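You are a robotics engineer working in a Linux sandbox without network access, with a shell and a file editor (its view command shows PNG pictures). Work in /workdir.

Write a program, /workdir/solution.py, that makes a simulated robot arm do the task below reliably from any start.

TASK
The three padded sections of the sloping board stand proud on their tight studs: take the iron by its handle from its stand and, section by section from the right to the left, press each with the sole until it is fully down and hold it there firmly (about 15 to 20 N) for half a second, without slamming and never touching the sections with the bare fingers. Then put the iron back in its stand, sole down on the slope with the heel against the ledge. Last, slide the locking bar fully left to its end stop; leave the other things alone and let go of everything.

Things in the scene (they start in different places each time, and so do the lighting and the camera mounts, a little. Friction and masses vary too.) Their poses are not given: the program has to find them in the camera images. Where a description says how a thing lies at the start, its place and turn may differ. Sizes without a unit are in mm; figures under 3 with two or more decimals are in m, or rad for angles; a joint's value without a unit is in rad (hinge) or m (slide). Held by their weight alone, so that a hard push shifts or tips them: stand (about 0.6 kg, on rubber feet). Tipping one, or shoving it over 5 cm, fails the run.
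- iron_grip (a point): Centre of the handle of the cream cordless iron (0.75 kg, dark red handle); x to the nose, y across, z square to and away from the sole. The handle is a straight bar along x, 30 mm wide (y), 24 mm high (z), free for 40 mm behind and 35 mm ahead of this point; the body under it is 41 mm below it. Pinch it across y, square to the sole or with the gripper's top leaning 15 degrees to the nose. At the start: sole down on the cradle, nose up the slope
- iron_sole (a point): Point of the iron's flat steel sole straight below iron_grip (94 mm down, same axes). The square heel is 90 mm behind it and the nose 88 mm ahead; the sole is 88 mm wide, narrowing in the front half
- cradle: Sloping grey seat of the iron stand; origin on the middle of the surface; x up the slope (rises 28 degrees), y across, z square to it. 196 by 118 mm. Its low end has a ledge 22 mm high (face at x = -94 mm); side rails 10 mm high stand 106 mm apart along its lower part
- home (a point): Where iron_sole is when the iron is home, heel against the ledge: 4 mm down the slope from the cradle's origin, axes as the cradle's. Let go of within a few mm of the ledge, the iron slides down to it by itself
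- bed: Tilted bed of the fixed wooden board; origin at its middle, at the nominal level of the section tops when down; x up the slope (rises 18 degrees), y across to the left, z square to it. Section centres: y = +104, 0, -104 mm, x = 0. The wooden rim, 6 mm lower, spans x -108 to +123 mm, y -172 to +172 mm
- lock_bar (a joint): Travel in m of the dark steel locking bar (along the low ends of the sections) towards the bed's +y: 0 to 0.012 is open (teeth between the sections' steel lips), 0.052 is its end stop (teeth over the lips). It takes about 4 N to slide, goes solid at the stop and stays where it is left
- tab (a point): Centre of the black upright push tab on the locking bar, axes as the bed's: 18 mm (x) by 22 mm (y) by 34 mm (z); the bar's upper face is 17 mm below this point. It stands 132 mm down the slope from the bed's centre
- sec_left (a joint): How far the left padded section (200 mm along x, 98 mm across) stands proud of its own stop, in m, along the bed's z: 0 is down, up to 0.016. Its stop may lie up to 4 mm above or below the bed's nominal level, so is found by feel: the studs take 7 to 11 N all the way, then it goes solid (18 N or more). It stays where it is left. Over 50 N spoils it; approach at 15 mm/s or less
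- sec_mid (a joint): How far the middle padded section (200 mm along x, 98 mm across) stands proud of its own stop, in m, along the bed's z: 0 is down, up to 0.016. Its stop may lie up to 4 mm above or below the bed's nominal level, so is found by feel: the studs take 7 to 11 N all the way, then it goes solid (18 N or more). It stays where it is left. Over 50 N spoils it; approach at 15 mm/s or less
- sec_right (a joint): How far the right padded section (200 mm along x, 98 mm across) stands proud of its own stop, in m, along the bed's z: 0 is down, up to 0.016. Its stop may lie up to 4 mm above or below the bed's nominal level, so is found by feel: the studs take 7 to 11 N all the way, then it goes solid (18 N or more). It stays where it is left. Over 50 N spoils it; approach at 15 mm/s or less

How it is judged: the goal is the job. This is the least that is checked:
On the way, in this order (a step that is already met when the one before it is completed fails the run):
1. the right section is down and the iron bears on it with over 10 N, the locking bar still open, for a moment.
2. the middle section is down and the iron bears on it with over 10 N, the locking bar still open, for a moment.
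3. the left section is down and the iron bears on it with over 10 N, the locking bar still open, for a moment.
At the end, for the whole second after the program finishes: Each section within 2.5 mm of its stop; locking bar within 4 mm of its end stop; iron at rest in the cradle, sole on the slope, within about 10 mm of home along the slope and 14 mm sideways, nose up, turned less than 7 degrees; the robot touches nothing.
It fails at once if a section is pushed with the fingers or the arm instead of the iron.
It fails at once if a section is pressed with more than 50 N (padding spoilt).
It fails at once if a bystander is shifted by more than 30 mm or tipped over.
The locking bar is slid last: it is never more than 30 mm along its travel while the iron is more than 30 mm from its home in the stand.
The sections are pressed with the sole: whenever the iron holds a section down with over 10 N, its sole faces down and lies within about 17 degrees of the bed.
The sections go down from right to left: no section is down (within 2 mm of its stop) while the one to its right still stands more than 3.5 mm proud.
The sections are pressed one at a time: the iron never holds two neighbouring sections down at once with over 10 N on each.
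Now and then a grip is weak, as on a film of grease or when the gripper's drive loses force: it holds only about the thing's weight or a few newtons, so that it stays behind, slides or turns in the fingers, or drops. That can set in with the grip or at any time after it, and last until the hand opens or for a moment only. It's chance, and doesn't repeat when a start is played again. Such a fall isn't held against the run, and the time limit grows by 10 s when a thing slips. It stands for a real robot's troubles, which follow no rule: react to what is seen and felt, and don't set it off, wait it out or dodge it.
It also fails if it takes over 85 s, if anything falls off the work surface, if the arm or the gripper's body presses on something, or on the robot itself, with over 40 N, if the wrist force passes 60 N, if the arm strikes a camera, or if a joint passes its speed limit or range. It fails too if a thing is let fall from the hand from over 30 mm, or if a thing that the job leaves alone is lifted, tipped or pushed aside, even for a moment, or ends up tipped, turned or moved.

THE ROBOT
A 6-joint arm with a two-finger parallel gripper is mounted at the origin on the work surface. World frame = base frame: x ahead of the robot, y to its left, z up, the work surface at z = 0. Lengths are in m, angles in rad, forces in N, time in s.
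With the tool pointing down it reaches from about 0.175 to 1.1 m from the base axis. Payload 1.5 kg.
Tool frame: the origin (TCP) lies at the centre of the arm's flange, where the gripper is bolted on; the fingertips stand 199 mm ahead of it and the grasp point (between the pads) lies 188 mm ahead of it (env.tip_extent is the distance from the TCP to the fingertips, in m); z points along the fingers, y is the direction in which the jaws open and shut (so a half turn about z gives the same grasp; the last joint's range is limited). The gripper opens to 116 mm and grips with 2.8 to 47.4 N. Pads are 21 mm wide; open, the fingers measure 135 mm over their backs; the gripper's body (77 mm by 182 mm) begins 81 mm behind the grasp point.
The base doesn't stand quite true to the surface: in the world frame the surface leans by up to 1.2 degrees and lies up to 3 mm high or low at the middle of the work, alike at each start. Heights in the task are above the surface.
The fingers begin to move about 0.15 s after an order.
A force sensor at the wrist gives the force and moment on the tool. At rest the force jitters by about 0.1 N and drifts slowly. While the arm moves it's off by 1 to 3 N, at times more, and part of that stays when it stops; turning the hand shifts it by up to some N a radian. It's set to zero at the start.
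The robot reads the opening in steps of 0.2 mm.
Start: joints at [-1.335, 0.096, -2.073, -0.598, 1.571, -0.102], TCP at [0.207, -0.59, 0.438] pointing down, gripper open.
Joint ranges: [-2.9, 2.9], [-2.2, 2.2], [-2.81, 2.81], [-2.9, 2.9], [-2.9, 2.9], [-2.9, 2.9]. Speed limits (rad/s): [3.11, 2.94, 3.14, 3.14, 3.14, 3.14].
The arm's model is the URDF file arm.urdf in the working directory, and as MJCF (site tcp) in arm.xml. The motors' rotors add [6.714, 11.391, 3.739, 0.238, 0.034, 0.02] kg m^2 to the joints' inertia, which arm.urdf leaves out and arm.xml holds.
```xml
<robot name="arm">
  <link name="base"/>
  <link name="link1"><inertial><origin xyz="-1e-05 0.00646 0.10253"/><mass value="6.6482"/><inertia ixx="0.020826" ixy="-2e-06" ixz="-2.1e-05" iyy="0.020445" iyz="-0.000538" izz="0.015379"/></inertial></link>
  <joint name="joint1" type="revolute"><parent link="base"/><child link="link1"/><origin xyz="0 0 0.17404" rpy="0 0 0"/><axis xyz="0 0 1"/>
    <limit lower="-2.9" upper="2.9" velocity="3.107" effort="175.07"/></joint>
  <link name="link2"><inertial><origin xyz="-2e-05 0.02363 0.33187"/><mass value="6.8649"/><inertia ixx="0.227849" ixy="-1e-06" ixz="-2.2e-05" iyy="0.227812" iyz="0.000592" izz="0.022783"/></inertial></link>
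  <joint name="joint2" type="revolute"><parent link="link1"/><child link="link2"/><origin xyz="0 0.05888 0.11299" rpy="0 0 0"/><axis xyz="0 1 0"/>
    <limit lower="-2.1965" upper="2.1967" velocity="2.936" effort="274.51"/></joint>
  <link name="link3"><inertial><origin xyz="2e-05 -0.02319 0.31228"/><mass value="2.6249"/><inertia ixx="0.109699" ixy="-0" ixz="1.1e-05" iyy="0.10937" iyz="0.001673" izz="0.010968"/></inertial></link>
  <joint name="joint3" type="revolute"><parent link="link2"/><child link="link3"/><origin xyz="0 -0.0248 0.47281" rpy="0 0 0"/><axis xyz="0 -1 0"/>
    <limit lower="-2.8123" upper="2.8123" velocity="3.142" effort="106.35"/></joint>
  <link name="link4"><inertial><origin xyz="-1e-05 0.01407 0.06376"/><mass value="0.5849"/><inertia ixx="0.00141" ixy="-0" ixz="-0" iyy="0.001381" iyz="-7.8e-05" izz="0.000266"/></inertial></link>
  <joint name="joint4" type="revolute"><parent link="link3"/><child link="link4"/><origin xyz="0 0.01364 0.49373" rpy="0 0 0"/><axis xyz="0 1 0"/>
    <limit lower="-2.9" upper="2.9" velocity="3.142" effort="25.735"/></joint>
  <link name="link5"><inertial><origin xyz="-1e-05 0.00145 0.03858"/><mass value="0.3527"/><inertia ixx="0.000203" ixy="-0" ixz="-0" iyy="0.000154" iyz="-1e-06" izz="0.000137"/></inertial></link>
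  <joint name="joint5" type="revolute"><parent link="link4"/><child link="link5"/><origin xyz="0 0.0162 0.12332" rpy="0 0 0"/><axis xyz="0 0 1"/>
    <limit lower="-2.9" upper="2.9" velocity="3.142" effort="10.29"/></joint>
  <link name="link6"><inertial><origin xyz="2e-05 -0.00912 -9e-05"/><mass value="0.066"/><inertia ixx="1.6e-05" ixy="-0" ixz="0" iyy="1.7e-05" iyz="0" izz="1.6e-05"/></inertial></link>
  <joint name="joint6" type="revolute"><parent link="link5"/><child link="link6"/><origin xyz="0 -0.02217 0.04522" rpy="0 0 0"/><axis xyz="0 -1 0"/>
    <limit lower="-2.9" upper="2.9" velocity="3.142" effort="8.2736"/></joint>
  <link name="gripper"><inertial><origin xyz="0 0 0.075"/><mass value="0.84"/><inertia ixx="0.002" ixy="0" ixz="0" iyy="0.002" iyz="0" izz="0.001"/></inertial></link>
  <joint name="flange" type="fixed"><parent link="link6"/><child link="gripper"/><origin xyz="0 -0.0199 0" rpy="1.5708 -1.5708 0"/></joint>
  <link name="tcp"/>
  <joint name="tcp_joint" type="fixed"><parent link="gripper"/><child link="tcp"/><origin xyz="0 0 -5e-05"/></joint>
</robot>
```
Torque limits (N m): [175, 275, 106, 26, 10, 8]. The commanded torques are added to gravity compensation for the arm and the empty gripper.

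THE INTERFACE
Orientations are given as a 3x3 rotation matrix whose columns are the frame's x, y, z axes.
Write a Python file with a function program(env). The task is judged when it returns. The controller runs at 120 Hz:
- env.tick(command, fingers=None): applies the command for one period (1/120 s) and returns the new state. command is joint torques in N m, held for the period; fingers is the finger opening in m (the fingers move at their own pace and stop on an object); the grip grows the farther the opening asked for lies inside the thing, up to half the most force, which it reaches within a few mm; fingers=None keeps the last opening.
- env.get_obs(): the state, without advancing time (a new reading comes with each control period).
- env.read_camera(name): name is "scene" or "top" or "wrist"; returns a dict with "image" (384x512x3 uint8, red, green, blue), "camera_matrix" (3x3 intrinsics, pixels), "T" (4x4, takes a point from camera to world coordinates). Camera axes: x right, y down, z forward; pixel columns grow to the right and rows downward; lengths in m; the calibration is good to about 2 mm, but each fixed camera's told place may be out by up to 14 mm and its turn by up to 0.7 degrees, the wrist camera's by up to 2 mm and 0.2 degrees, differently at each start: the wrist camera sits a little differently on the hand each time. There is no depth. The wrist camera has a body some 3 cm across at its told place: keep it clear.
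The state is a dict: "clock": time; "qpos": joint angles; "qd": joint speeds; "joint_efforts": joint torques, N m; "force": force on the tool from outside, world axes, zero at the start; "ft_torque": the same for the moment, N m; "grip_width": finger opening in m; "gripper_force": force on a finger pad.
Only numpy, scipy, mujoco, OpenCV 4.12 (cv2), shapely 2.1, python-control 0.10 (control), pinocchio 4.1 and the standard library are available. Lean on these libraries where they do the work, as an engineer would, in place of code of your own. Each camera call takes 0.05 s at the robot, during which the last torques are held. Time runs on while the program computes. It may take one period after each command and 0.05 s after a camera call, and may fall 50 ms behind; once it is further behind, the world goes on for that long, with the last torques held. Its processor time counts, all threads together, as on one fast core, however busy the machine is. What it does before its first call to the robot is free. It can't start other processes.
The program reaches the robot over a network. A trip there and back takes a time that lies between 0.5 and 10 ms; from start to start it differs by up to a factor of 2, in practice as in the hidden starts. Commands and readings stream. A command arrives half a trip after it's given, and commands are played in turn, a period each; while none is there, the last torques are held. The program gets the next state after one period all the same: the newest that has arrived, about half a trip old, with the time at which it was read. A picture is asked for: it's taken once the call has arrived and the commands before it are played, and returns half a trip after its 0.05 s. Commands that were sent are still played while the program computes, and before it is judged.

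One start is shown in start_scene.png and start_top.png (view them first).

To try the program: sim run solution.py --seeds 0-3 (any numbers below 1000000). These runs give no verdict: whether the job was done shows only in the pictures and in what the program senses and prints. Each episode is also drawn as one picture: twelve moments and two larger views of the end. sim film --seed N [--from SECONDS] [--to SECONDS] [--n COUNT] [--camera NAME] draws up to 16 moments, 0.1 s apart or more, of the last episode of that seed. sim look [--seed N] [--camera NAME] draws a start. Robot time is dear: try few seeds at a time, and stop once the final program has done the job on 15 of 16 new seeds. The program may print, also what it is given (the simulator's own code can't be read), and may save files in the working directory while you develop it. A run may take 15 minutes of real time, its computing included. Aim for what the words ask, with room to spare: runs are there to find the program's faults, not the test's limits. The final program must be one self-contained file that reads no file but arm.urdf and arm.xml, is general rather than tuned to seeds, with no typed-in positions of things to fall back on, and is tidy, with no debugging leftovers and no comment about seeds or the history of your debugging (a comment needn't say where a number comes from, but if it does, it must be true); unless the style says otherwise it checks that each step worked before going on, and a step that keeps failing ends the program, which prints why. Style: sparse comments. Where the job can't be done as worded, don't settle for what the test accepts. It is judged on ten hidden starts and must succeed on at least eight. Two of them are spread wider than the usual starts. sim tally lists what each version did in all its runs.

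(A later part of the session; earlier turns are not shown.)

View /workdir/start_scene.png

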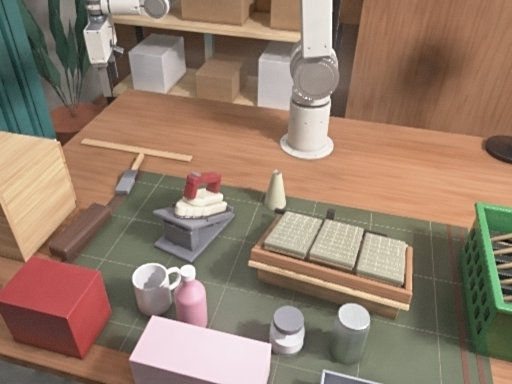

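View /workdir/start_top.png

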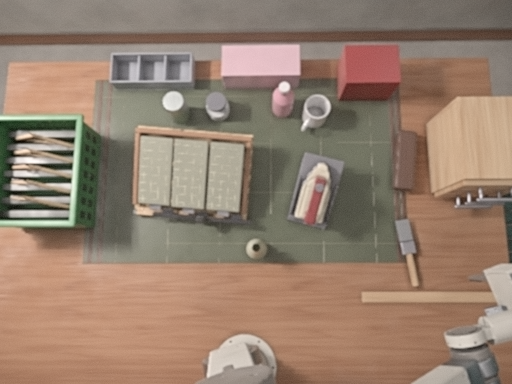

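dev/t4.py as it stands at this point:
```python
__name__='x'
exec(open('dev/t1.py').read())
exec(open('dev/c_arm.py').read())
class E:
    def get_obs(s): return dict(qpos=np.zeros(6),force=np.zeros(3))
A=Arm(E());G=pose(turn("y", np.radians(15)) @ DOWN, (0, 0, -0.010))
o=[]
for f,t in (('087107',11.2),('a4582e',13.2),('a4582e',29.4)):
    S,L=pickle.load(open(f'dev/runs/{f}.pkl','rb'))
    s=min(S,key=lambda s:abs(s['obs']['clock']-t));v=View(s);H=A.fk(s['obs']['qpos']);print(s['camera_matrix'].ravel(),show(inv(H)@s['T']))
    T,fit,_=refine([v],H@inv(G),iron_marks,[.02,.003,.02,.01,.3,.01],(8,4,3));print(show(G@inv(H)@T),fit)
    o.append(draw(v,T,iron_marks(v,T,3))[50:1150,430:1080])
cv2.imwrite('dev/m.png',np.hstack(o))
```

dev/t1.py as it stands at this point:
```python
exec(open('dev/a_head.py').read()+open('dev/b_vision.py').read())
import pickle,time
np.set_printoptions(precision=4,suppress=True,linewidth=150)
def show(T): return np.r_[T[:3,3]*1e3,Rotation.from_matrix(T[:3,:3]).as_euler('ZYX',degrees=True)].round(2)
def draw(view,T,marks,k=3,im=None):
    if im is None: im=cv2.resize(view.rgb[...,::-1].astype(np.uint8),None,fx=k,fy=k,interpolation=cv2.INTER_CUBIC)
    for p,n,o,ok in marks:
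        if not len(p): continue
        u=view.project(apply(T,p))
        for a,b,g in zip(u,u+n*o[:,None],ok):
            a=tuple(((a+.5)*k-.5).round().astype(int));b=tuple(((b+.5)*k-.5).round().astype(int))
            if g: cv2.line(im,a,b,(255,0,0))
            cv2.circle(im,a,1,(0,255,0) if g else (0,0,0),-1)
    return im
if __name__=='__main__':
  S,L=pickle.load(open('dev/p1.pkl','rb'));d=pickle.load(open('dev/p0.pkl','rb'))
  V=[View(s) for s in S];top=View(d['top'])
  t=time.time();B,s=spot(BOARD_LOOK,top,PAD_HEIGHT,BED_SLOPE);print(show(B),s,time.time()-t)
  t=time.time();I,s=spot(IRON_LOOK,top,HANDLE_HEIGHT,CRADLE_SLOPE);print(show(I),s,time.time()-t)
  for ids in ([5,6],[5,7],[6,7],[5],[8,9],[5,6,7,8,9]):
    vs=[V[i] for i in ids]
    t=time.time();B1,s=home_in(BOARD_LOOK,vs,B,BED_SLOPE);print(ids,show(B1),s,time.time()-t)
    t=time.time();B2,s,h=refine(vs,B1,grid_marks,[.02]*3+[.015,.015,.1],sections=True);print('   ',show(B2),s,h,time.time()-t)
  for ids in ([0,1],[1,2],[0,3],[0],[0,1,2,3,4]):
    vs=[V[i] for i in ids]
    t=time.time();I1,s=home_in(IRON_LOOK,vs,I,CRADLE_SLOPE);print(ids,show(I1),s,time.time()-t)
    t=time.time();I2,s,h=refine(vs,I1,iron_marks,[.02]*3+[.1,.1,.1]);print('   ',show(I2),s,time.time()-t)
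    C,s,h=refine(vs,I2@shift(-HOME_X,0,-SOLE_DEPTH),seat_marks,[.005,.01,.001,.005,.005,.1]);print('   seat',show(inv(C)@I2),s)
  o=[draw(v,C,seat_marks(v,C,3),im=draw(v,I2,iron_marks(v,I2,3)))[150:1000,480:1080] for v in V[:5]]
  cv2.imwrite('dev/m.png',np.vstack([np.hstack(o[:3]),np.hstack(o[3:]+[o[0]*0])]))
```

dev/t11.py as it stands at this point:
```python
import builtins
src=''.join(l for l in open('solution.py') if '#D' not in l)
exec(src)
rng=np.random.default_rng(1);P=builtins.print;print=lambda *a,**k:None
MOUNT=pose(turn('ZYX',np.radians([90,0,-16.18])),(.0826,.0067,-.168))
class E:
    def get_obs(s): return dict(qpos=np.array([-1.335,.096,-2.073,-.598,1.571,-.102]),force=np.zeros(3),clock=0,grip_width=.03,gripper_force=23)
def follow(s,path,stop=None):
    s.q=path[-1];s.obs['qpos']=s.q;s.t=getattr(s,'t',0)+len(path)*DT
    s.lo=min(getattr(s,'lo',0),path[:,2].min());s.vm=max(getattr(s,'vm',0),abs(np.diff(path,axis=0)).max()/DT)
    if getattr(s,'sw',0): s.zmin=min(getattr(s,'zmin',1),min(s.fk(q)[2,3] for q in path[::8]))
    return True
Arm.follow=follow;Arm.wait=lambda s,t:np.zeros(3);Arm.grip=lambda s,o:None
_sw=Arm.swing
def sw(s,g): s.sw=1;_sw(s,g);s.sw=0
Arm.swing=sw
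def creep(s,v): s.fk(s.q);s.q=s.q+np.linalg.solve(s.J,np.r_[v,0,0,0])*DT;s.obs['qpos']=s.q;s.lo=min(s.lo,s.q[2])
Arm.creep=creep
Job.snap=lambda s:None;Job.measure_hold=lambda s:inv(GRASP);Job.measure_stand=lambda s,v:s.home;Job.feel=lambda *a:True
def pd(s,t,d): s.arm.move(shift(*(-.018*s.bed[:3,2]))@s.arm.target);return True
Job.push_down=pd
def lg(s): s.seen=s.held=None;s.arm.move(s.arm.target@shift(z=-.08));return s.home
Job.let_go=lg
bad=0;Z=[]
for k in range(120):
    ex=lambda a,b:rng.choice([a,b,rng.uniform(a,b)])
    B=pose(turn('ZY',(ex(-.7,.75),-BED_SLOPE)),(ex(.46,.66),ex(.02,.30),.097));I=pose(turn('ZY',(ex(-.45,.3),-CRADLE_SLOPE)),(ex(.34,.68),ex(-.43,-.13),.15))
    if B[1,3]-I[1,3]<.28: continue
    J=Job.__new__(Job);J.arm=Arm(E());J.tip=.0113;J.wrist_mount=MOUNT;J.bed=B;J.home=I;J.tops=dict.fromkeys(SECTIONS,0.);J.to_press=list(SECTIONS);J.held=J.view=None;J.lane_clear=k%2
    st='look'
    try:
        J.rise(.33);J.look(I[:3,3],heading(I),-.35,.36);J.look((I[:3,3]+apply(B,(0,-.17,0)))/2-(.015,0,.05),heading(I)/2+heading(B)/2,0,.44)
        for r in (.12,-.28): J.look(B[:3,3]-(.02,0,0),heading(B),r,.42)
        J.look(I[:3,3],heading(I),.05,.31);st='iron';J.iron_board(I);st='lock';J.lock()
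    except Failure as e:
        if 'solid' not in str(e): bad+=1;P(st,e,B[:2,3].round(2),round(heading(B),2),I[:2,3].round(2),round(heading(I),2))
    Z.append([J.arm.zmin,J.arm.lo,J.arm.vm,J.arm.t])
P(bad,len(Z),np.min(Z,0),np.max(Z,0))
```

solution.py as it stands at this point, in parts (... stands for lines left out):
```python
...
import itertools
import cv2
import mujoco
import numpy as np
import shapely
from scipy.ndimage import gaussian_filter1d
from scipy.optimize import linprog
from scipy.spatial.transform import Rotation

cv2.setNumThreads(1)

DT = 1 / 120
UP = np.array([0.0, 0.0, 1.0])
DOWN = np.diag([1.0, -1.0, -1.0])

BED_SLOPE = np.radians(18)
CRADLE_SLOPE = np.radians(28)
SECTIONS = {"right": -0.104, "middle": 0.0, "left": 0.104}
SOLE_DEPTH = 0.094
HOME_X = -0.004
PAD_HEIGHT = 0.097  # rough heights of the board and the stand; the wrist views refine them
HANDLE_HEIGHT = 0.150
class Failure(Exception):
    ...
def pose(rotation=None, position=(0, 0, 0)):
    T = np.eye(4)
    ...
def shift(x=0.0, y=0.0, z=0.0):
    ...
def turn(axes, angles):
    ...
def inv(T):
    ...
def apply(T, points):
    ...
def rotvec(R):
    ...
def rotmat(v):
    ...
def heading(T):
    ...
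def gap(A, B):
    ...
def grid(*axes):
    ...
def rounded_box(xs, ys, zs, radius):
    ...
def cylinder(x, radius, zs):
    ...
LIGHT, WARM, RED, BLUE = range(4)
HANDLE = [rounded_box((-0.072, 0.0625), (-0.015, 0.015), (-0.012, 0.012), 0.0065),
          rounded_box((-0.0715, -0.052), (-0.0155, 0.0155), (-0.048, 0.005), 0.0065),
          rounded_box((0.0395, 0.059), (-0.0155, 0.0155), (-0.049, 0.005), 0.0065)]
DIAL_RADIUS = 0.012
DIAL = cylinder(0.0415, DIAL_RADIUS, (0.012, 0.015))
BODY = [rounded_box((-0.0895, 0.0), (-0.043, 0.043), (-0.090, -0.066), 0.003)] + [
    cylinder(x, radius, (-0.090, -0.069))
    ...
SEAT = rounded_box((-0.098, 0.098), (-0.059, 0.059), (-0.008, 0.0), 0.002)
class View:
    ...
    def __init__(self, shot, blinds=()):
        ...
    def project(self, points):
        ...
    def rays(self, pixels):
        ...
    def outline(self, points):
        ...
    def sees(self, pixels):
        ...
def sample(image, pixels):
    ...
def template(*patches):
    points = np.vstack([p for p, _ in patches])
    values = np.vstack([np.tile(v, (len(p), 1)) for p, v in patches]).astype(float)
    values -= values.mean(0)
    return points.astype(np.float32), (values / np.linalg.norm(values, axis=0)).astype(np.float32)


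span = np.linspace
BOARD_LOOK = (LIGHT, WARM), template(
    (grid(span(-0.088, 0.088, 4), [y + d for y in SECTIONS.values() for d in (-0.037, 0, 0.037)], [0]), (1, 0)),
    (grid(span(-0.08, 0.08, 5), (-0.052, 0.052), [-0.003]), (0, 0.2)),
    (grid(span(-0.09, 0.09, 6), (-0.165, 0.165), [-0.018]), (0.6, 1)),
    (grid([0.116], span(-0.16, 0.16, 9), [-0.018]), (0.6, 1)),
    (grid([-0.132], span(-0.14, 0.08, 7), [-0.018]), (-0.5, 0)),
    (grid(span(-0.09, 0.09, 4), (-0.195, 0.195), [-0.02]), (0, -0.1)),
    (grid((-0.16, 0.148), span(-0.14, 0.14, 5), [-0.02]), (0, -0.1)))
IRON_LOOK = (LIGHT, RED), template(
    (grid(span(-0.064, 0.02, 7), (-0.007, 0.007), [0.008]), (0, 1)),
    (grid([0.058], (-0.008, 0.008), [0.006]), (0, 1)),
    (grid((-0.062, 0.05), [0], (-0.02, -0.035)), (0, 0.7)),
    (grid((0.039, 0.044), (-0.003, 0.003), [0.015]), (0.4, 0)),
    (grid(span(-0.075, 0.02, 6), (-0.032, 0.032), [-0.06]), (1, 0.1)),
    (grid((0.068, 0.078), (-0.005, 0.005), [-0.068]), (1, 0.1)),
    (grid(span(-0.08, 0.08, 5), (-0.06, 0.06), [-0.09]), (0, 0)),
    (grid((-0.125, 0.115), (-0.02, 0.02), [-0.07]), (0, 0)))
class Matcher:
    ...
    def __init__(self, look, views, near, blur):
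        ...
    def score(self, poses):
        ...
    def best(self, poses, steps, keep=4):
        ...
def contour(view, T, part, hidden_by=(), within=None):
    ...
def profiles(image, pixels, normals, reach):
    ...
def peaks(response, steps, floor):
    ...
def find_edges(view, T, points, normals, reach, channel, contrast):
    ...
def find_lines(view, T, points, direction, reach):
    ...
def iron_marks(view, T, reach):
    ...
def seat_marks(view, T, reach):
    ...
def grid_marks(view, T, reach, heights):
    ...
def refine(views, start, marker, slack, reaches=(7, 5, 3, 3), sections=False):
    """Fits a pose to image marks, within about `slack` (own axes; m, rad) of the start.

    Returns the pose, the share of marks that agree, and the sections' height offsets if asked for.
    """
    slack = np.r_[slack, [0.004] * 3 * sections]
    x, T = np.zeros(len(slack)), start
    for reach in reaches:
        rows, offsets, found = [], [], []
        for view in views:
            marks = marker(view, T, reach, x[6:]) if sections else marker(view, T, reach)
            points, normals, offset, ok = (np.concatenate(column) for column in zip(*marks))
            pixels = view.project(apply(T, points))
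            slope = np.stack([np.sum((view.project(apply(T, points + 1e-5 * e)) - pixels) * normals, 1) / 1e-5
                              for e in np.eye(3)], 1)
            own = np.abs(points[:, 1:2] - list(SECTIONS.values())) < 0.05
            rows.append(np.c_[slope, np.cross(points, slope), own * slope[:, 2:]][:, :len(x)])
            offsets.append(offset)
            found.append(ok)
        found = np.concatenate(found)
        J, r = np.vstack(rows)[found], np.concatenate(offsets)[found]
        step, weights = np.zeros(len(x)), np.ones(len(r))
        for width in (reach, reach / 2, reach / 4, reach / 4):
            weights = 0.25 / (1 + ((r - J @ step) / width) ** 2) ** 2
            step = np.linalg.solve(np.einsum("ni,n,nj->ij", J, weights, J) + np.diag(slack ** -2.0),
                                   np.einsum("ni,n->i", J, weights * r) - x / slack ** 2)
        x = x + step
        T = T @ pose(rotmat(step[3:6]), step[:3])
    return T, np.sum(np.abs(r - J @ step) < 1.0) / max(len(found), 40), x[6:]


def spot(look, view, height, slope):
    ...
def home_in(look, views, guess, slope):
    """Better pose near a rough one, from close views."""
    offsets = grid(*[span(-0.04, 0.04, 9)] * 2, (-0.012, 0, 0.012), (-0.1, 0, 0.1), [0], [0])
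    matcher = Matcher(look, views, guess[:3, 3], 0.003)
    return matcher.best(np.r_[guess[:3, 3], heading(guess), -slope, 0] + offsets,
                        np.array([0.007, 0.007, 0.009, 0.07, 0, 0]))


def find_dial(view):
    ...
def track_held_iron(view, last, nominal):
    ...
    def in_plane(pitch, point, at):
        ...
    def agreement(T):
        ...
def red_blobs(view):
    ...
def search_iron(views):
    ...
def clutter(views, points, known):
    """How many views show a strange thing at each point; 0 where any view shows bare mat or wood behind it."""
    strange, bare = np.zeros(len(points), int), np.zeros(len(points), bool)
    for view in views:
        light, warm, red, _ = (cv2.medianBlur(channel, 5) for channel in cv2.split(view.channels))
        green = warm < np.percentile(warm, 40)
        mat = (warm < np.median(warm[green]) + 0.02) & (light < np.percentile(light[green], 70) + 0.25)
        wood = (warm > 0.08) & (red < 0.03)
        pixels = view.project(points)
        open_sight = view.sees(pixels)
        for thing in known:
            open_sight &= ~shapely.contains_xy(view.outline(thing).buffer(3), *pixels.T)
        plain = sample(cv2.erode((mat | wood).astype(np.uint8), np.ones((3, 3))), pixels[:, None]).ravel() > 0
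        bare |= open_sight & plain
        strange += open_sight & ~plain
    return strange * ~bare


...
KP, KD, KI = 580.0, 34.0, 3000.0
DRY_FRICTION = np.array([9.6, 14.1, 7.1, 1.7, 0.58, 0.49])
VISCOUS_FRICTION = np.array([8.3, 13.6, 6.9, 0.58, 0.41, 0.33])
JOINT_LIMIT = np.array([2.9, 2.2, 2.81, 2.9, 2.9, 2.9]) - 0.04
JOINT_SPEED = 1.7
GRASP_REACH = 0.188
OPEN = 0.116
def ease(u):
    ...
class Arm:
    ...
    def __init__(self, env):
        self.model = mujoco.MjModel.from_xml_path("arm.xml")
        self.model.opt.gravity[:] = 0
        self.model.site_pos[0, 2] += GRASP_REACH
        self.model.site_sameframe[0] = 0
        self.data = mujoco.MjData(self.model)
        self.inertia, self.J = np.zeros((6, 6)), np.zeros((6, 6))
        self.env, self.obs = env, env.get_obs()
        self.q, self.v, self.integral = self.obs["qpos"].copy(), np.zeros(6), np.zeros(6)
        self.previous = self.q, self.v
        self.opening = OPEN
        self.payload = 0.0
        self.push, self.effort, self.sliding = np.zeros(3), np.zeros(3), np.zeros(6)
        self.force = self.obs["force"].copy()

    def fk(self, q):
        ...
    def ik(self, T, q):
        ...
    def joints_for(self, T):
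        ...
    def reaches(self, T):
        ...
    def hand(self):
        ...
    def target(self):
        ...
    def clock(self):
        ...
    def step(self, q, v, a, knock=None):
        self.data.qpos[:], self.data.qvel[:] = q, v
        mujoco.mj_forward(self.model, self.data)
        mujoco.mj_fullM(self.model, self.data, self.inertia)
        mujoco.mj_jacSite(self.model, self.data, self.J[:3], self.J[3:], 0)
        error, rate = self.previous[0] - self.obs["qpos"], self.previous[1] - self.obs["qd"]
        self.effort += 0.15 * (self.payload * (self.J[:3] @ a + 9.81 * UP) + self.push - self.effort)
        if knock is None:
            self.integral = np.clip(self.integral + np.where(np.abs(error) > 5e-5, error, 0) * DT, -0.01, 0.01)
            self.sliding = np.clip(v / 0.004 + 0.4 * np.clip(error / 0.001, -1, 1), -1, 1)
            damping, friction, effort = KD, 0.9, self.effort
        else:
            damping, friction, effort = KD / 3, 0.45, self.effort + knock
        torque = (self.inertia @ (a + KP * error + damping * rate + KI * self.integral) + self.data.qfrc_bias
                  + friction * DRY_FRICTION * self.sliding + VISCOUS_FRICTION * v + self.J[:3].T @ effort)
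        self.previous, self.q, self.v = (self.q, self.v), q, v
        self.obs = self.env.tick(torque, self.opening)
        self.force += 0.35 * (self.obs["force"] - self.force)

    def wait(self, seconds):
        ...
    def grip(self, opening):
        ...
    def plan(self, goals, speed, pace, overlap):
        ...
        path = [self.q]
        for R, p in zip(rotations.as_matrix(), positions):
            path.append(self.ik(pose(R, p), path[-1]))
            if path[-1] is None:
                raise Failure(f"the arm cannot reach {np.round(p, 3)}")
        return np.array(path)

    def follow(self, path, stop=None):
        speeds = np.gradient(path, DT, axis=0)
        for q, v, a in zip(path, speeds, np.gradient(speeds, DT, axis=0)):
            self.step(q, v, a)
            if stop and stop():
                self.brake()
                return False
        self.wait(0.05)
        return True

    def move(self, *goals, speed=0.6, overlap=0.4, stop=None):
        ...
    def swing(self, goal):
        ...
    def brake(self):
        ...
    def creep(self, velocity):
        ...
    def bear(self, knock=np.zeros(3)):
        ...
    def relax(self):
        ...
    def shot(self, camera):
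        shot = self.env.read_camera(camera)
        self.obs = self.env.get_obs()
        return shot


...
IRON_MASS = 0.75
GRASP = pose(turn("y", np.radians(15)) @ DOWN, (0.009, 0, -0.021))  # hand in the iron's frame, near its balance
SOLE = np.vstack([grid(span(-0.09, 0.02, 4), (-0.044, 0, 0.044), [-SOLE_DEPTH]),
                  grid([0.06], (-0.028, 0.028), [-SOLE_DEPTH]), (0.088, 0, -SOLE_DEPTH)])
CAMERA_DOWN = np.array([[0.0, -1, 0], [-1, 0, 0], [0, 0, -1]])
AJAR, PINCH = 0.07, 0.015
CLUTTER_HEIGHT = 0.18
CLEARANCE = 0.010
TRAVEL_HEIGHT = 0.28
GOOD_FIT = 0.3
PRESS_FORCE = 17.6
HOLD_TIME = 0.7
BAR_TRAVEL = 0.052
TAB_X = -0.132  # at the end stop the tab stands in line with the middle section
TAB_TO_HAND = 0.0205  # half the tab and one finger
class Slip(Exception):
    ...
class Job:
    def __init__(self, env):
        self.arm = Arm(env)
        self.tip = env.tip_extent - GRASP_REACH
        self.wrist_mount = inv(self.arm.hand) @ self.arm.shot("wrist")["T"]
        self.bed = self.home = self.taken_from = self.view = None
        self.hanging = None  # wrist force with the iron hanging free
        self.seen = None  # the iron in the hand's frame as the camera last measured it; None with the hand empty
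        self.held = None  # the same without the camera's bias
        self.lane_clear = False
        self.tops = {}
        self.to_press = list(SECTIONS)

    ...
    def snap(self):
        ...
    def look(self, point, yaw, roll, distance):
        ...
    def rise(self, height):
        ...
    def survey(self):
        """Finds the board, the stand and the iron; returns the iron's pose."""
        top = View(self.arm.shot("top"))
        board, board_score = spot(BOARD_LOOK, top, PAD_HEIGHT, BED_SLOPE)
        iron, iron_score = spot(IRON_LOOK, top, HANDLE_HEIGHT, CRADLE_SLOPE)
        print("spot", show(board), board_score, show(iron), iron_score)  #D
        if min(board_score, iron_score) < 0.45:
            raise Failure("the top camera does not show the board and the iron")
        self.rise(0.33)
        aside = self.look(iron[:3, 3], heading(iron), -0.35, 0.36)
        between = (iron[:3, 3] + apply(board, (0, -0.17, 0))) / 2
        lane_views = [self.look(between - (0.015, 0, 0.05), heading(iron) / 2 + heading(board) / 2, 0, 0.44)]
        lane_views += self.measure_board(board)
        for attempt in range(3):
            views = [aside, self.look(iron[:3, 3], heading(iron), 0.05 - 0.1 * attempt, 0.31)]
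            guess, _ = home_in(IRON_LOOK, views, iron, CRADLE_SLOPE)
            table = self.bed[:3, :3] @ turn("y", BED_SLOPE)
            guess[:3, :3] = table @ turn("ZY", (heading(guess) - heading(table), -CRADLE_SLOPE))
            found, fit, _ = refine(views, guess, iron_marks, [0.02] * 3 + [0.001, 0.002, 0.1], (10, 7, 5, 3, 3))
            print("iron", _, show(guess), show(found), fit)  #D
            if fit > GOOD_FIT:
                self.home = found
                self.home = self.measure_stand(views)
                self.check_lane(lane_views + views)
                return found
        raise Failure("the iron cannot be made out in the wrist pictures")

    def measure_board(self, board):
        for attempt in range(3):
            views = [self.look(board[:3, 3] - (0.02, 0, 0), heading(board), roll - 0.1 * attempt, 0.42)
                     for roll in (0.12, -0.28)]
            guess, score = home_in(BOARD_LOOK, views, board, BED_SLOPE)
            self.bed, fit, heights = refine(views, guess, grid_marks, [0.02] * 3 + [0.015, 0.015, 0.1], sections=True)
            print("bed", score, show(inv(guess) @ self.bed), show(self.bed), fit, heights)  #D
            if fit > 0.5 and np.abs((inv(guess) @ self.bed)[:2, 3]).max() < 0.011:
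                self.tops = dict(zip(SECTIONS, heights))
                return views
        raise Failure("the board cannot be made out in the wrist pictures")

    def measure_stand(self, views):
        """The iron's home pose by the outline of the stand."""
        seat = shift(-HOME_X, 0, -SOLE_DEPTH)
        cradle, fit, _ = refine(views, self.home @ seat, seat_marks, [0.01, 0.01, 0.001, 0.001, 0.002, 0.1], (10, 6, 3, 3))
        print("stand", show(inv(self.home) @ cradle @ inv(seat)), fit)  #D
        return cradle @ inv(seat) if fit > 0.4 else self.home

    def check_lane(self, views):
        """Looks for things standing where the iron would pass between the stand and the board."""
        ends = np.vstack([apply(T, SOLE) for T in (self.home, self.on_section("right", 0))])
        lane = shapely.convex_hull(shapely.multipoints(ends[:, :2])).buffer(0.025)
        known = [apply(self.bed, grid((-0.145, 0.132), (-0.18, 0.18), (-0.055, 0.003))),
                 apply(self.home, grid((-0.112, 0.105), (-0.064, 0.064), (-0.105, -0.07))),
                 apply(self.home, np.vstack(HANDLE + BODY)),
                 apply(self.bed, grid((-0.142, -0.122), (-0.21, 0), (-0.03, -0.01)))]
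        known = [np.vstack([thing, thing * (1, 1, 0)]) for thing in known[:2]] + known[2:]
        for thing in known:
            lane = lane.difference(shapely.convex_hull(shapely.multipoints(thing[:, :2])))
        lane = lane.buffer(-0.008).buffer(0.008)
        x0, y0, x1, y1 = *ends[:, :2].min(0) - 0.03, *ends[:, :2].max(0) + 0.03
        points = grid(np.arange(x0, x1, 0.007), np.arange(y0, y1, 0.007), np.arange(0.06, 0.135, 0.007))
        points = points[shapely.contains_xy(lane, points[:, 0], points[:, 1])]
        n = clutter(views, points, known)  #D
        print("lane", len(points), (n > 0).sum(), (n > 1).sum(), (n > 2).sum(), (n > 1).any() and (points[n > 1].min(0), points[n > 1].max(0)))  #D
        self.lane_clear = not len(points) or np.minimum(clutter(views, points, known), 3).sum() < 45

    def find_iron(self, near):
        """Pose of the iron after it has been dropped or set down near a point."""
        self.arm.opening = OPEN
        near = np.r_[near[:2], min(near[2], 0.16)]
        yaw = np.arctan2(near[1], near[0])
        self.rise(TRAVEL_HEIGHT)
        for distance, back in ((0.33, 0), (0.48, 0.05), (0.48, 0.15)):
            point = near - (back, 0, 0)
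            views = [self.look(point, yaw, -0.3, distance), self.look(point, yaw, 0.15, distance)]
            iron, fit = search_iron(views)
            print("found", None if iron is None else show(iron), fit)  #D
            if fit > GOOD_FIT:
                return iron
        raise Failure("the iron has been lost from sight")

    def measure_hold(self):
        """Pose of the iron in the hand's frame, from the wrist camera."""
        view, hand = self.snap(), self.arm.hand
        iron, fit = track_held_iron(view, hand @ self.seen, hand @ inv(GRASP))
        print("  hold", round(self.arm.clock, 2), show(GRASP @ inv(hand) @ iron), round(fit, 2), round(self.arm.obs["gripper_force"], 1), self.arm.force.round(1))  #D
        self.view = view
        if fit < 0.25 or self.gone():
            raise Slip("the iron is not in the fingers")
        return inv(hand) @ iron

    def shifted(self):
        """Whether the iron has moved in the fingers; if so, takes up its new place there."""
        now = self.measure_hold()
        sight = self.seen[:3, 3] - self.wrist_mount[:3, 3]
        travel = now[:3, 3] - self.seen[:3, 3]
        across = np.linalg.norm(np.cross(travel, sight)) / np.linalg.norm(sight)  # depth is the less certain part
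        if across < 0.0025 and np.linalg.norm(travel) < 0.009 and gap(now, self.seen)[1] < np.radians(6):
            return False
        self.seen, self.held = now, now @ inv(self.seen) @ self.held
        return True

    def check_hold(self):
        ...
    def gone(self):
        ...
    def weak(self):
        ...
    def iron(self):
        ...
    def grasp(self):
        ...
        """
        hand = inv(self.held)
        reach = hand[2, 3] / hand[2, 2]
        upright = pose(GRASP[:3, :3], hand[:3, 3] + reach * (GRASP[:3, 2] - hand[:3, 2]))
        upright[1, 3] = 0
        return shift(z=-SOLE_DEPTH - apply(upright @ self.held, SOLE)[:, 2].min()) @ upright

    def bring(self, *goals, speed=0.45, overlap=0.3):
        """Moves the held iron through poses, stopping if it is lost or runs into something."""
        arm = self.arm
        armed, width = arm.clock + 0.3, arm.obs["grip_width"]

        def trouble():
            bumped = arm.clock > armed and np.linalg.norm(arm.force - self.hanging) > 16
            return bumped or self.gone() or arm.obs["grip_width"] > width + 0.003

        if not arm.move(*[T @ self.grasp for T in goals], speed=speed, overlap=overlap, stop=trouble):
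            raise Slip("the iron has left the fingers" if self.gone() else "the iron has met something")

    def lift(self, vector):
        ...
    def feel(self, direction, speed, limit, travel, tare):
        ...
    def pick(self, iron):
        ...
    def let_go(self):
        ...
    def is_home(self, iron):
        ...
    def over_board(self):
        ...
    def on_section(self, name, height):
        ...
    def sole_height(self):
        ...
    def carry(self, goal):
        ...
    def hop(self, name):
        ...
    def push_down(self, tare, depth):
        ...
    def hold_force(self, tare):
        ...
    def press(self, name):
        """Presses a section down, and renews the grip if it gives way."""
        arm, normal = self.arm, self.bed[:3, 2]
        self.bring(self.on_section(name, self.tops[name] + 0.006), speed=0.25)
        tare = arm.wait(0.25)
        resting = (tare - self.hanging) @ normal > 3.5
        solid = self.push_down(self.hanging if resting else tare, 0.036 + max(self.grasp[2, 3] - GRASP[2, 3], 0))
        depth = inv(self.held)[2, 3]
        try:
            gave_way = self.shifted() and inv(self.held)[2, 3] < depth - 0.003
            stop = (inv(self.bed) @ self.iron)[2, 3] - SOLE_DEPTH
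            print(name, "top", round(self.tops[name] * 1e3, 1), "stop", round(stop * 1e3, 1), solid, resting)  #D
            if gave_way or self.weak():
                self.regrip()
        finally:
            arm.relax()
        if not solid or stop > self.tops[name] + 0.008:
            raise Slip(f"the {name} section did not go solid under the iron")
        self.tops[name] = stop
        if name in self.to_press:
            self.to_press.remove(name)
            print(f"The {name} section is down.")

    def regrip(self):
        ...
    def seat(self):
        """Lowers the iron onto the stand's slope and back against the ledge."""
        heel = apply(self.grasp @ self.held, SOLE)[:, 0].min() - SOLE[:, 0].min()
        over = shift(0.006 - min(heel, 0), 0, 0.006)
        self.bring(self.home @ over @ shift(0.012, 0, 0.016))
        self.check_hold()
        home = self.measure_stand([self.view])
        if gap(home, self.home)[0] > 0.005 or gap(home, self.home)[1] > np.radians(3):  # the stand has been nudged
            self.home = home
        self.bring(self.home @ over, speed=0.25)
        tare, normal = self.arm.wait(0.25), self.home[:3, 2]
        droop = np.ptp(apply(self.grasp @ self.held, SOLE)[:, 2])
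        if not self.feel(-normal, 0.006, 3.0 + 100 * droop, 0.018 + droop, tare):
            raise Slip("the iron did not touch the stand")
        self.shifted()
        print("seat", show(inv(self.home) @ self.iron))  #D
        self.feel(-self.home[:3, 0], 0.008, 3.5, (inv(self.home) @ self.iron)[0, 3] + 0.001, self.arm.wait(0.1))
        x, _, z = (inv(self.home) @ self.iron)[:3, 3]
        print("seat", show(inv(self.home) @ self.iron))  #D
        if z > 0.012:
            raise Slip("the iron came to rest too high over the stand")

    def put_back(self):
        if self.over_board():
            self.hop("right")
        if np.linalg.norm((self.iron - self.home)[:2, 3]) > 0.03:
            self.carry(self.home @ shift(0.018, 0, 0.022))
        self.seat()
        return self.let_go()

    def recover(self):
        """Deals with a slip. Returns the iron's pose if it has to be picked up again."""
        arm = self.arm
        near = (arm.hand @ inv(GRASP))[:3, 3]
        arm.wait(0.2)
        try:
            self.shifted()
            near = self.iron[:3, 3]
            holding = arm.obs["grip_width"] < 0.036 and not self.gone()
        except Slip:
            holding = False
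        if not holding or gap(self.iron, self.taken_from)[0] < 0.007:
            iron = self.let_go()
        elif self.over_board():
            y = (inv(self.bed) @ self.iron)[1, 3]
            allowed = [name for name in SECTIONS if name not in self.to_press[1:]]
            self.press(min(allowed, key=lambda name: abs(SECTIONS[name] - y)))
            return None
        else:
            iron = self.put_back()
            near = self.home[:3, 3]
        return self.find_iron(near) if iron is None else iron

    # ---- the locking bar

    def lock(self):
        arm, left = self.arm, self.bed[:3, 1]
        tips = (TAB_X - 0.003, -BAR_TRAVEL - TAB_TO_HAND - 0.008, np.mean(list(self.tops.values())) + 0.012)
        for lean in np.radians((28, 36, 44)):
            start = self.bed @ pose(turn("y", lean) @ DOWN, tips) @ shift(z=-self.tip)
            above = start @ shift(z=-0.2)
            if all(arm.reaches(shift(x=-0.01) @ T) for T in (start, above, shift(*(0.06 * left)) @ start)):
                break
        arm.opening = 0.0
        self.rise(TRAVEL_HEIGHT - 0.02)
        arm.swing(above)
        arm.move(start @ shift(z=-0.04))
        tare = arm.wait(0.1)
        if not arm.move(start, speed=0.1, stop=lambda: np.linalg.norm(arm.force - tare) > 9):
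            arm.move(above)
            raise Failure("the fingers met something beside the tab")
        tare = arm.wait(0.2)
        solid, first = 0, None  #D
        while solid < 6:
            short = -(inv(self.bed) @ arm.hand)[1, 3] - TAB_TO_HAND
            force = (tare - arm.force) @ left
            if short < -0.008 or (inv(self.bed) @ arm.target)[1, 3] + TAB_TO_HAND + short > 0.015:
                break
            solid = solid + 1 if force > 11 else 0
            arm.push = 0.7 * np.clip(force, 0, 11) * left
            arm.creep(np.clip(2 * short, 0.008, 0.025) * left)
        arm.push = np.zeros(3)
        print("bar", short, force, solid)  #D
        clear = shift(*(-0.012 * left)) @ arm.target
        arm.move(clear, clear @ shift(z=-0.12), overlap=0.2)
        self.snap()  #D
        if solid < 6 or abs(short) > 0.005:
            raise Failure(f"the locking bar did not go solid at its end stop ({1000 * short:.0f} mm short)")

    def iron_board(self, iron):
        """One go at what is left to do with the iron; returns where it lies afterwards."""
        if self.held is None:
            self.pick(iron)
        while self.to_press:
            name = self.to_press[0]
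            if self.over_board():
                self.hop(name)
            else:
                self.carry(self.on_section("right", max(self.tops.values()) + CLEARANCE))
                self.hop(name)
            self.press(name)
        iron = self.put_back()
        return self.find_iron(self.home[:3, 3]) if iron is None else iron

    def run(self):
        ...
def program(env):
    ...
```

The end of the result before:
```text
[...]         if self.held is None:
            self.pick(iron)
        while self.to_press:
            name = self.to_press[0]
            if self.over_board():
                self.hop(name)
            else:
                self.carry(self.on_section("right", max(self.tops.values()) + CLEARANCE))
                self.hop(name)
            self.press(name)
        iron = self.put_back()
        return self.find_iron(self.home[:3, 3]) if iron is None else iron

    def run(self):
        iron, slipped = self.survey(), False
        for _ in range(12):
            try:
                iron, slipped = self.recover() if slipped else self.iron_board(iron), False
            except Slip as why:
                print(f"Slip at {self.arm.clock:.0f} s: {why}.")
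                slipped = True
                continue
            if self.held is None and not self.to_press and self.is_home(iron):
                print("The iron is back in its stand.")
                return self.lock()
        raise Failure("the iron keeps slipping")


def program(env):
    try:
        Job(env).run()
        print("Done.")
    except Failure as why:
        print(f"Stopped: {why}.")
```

```bash
cd /workdir; export OMP_NUM_THREADS=1; rm dev/d_task_v1.py; python - <<'E'
def between(a,b,new):
    global s
    i=s.index(a);j=s.index(b,i);s=s[:i]+new+s[j:]
def rep(a,b):
    global s
    assert a in s,a
    s=s.replace(a,b)
s=open('dev/c_arm.py').read()
rep("        self.previous, self.q, self.v = (self","        self.parking = self.J[:3].T @ self.effort if knock is None else torque\n        self.previous, self.q, self.v = (self")
rep("        shot = self.env.read_camera(camera)\n",'''        """Takes a picture. The last torques are held meanwhile, so they are set to leave the arm to its friction."""
        self.env.tick(self.parking, self.opening)
        shot = self.env.read_camera(camera)
''')
rep("        self.push, self.effort, self.sliding = np.zeros(3), np.zeros(3), np.zeros(6)\n","        self.push, self.effort = np.zeros(3), np.zeros(3)\n        self.sliding, self.parking = np.zeros(6), np.zeros(6)\n")
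open('dev/c_arm.py','w').write(s)

s=open('dev/b_vision.py').read()
rep('''        plain = sample(cv2.erode((mat | wood).astype(np.uint8), np.ones((3, 3))), pixels[:, None]).ravel() > 0
''','''        columns, rows = np.clip(pixels.round(), 0, (511, 383)).astype(int).T
        plain = cv2.erode((mat | wood).astype(np.uint8), np.ones((3, 3)))[rows, columns] > 0
''')
rep("span = np.linspace\n","")
rep("        step, weights = np.zeros(len(x)), np.ones(len(r))\n","        step = np.zeros(len(x))\n")
open('dev/b_vision.py','w').write(s)
s=open('dev/a_head.py').read()
rep("DT = 1 / 120\n","span = np.linspace\n\nDT = 1 / 120\n")
open('dev/a_head.py','w').write(s)

s=open('dev/d_task.py').read()
rep('''            if fit > GOOD_FIT:
                self.home = found
                self.home = self.measure_stand(views)
''','''            if fit > GOOD_FIT:
                self.home = self.measure_stand(views, found)
''')
rep('print("iron", _, show','print("iron", show')
rep("guess, score = home_in(BOARD_LOOK","guess = home_in(BOARD_LOOK");rep("guess, _ = home_in(IRON","guess = home_in(IRON");rep('"bed", score,','"bed",')
between("    def measure_stand(","    def check_lane",'''    def measure_stand(self, views, guess, reaches=(10, 6, 3, 3)):
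        """The iron's home pose by the outline of the stand; the guess if that does not show well."""
        seat = shift(-HOME_X, 0, -SOLE_DEPTH)
        cradle, fit, _ = refine(views, guess @ seat, seat_marks, [0.01, 0.01, 0.001, 0.001, 0.002, 0.1], reaches)
        print("stand", show(inv(guess) @ cradle @ inv(seat)), fit)  #D
        return cradle @ inv(seat) if fit > 0.4 else guess

    def follow_stand(self, view, reaches):
        home = self.measure_stand([view], self.home, reaches)
        distance, angle = gap(home, self.home)
        if distance > 0.005 or angle > np.radians(3):
            self.home = home

''')
between("        home = self.measure_stand([self.view])","        self.bring(self.home @ over, speed","        self.follow_stand(self.view, (10, 6, 3, 3))\n")
rep('''        self.rise(TRAVEL_HEIGHT)
''','''        self.rise(TRAVEL_HEIGHT)
        if np.linalg.norm(near - self.home[:3, 3]) < 0.2:  # it may have struck the stand
            self.follow_stand(self.look(self.home[:3, 3], heading(self.home), 0, 0.33), (24, 16, 10, 6, 3, 3))
''')
between("    def measure_hold(","    def shifted",'''    def measure_hold(self):
        """Pose of the iron in the hand's frame, from the wrist camera; the last one if the picture is unclear."""
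        if self.gone():
            raise Slip("the iron is not in the fingers")
        self.view, hand = self.snap(), self.arm.hand
        iron, fit = track_held_iron(self.view, hand @ self.seen, hand @ inv(GRASP))
        print("  hold", round(self.arm.clock, 2), show(GRASP @ inv(hand) @ iron), round(fit, 2), round(self.arm.obs["gripper_force"], 1), self.arm.force.round(1))  #D
        return inv(hand) @ iron if fit > GOOD_FIT else self.seen

''')
between("    def bring(","    def lift",'''    def bring(self, goal, speed=0.45):
        """Moves the held iron to a pose, stopping if it is lost or runs into something."""
        arm = self.arm
        armed, width = arm.clock + 0.3, arm.obs["grip_width"]

        def trouble():
            bumped = arm.clock > armed and np.linalg.norm(arm.force - self.hanging) > 16
            return bumped or self.gone() or arm.obs["grip_width"] > width + 0.003

        if not arm.move(goal @ self.grasp, speed=speed, stop=trouble):
            raise Slip("the iron has left the fingers" if self.gone() else "the iron has met something")

''')
rep("        self.bring(self.on_section(name, self.tops[name] + 0.006), speed=0.25)\n","        top = self.tops[name]\n        self.bring(self.on_section(name, np.clip(self.sole_height(), top, top + 0.006)), speed=0.25)\n")
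rep("stop > self.tops[name] + 0.008","stop > top + 0.008")
rep('''        x, _, z = (inv(self.home) @ self.iron)[:3, 3]
        print("seat", show(inv(self.home) @ self.iron))  #D
        if z > 0.012:''','''        print("seat", show(inv(self.home) @ self.iron))  #D
        if (inv(self.home) @ self.iron)[2, 3] > 0.012:''')
between("        near = (arm.hand @ inv(GRASP))[:3, 3]\n        arm.wait","            iron = self.let_go()",'''        arm.wait(0.2)
        if not self.gone():
            self.shifted()
        near = self.iron[:3, 3]
        if self.gone() or gap(self.iron, self.taken_from)[0] < 0.007:
''')
rep('''            if self.over_board():
                self.hop(name)
            else:
                self.carry(self.on_section("right", max(self.tops.values()) + CLEARANCE))
                self.hop(name)
''','''            if not self.over_board():
                self.carry(self.on_section("right", max(self.tops.values()) + CLEARANCE))
            self.hop(name)
''')
between("    def lock(self)","    def iron_board",'''    def push_tab(self):
        """Pushes the tab left with the shut fingers. Returns how far short of the end stop it went solid, or None."""
        arm, left = self.arm, self.bed[:3, 1]
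        tare, solid = arm.wait(0.2), 0
        while solid < 6 and (inv(self.bed) @ arm.target)[1, 3] + TAB_TO_HAND < 0.010:
            short = -(inv(self.bed) @ arm.hand)[1, 3] - TAB_TO_HAND
            force = (tare - arm.force) @ left
            solid = solid + 1 if force > 11 else 0
            arm.push = 0.7 * np.clip(force, 0, 11) * left
            arm.creep(np.clip(2 * short, 0.008, 0.025) * left)
        print("bar", short, force, solid)  #D
        arm.push = np.zeros(3)
        arm.move(shift(*(-0.012 * left)) @ arm.target)
        return short if solid == 6 else None

    def lock(self):
        arm = self.arm
        tips = (TAB_X - 0.003, -BAR_TRAVEL - TAB_TO_HAND - 0.008, np.mean(list(self.tops.values())) + 0.012)
        for lean in np.radians((28, 36, 44)):
            start = self.bed @ pose(turn("y", lean) @ DOWN, tips) @ shift(z=-self.tip)
            above = start @ shift(z=-0.2)
            end = shift(*(0.07 * self.bed[:3, 1])) @ start
            if all(arm.reaches(shift(x=-0.01) @ T) for T in (above, start, end)):
                break
        arm.opening = 0.0
        self.rise(TRAVEL_HEIGHT - 0.02)
        arm.swing(above)
        for _ in range(3):
            arm.move(start @ shift(z=-0.04))
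            tare = arm.wait(0.1)
            beside = arm.move(start, speed=0.1, stop=lambda: np.linalg.norm(arm.force - tare) > 9)
            short = self.push_tab() if beside else None
            arm.move(arm.target @ shift(z=-0.12))
            if short is not None and abs(short) < 0.005:
                print("The locking bar is at its end stop.")
                return
        raise Failure("the locking bar does not go solid at its end stop")

''')
rep("self.seen = None  # the iron in the hand's frame as the camera last measured it; None with the hand empty","self.seen = None  # the iron in the hand's frame as the camera saw it; None with the hand empty")
rep("        self.tops = {}\n","        self.tops = {}  # height of each section's top along the bed's z\n")
open('dev/d_task.py','w').write(s)

s=open('dev/b_vision.py').read()
rep("np.array([0.007, 0.007, 0.009, 0.07, 0, 0]))","np.array([0.007, 0.007, 0.009, 0.07, 0, 0]))[0]")
open('dev/b_vision.py','w').write(s)

s=open('dev/c_arm.py').read()
between("    def plan(","    def follow",'''    def line(self, goal, duration):
        """Joint path along a straight line to the goal."""
        start = self.target
        travel, spin = goal[:3, 3] - start[:3, 3], rotvec(goal[:3, :3] @ start[:3, :3].T)
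        path = [self.q]
        for share in ease(np.arange(0, duration + 2 * DT, DT) / duration):
            T = pose(rotmat(share * spin) @ start[:3, :3], start[:3, 3] + share * travel)
            path.append(self.ik(T, path[-1]))
            if path[-1] is None:
                raise Failure(f"the arm cannot reach {np.round(T[:3, 3], 3)}")
        return np.array(path)

''')
between("    def move(","    def swing",'''    def move(self, goal, speed=0.6, stop=None):
        """Straight move. Brakes and returns False as soon as stop() is true."""
        distance, angle = gap(self.target, goal)
        duration = max(1.875 * distance / speed, np.sqrt(distance / (0.4 * speed)), 1.5 * angle, 0.25)
        path = self.line(goal, duration)
        excess = np.abs(np.diff(path, axis=0)).max() / DT / JOINT_SPEED
        return self.follow(self.line(goal, duration * excess) if excess > 1 else path, stop)

''')
open('dev/c_arm.py','w').write(s)
E
cat > dev/build.sh <<'E'
cd /workdir; cat dev/a_head.py dev/b_vision.py dev/c_arm.py dev/d_task.py > dev/full.py; grep -v '#D$' dev/full.py > solution.py; cat dev/full.py dev/e_dev.py > dev/logged.py
E
sh dev/build.sh; sed -i 's/measure_stand=lambda s,v:s.home/measure_stand=lambda s,*v:s.home/; s/if .solid. not in str(e)/if "go solid" not in str(e)/' dev/t11.py; python dev/t11.py; awk 'length>120' solution.py
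```

```text
iron the arm cannot reach [ 0.345 -0.129  0.189] [0.66 0.3 ] 0.75 [ 0.34 -0.13] 0.09
iron the arm cannot reach [ 0.327 -0.123  0.239] [0.46 0.3 ] 0.34 [ 0.34 -0.13] -0.45
iron the arm cannot reach [ 0.327 -0.123  0.239] [0.46 0.3 ] -0.7 [ 0.34 -0.13] -0.45
iron the arm cannot reach [ 0.35  -0.127  0.169] [0.66 0.3 ] -0.7 [ 0.34 -0.13] 0.3
iron the arm cannot reach [ 0.33  -0.127  0.229] [0.59 0.18] -0.7 [ 0.34 -0.13] -0.3
iron the arm cannot reach [ 0.35  -0.127  0.169] [0.46 0.17] 0.75 [ 0.34 -0.13] 0.3
iron the arm cannot reach [ 0.344 -0.13   0.198] [0.6  0.21] 0.66 [ 0.34 -0.13] -0.02
iron the arm cannot reach [ 0.327 -0.123  0.239] [0.46 0.23] -0.7 [ 0.34 -0.13] -0.45
iron the arm cannot reach [ 0.327 -0.123  0.239] [0.46 0.3 ] -0.35 [ 0.34 -0.13] -0.45
iron the arm cannot reach [ 0.35  -0.127  0.169] [0.46 0.24] -0.7 [ 0.34 -0.13] 0.3
iron the arm cannot reach [ 0.327 -0.123  0.239] [0.66 0.18] 0.75 [ 0.34 -0.13] -0.45
11 93 [ 0.25282142 -2.76771936  1.59104003  5.60833333] [ 0.275828   -2.28767511  1.70010545 37.93333333]
                best = max(best, refine(views, T, iron_marks, [0.02] * 3 + [0.3] * 3, (5, 3, 3))[:2], key=lambda f: f[1])
        iron, fit, _ = refine([self.snap()], self.home, iron_marks, [0.02, 0.02, 0.0005, 0.002, 0.02, 0.1], (14, 8, 4, 3))
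```

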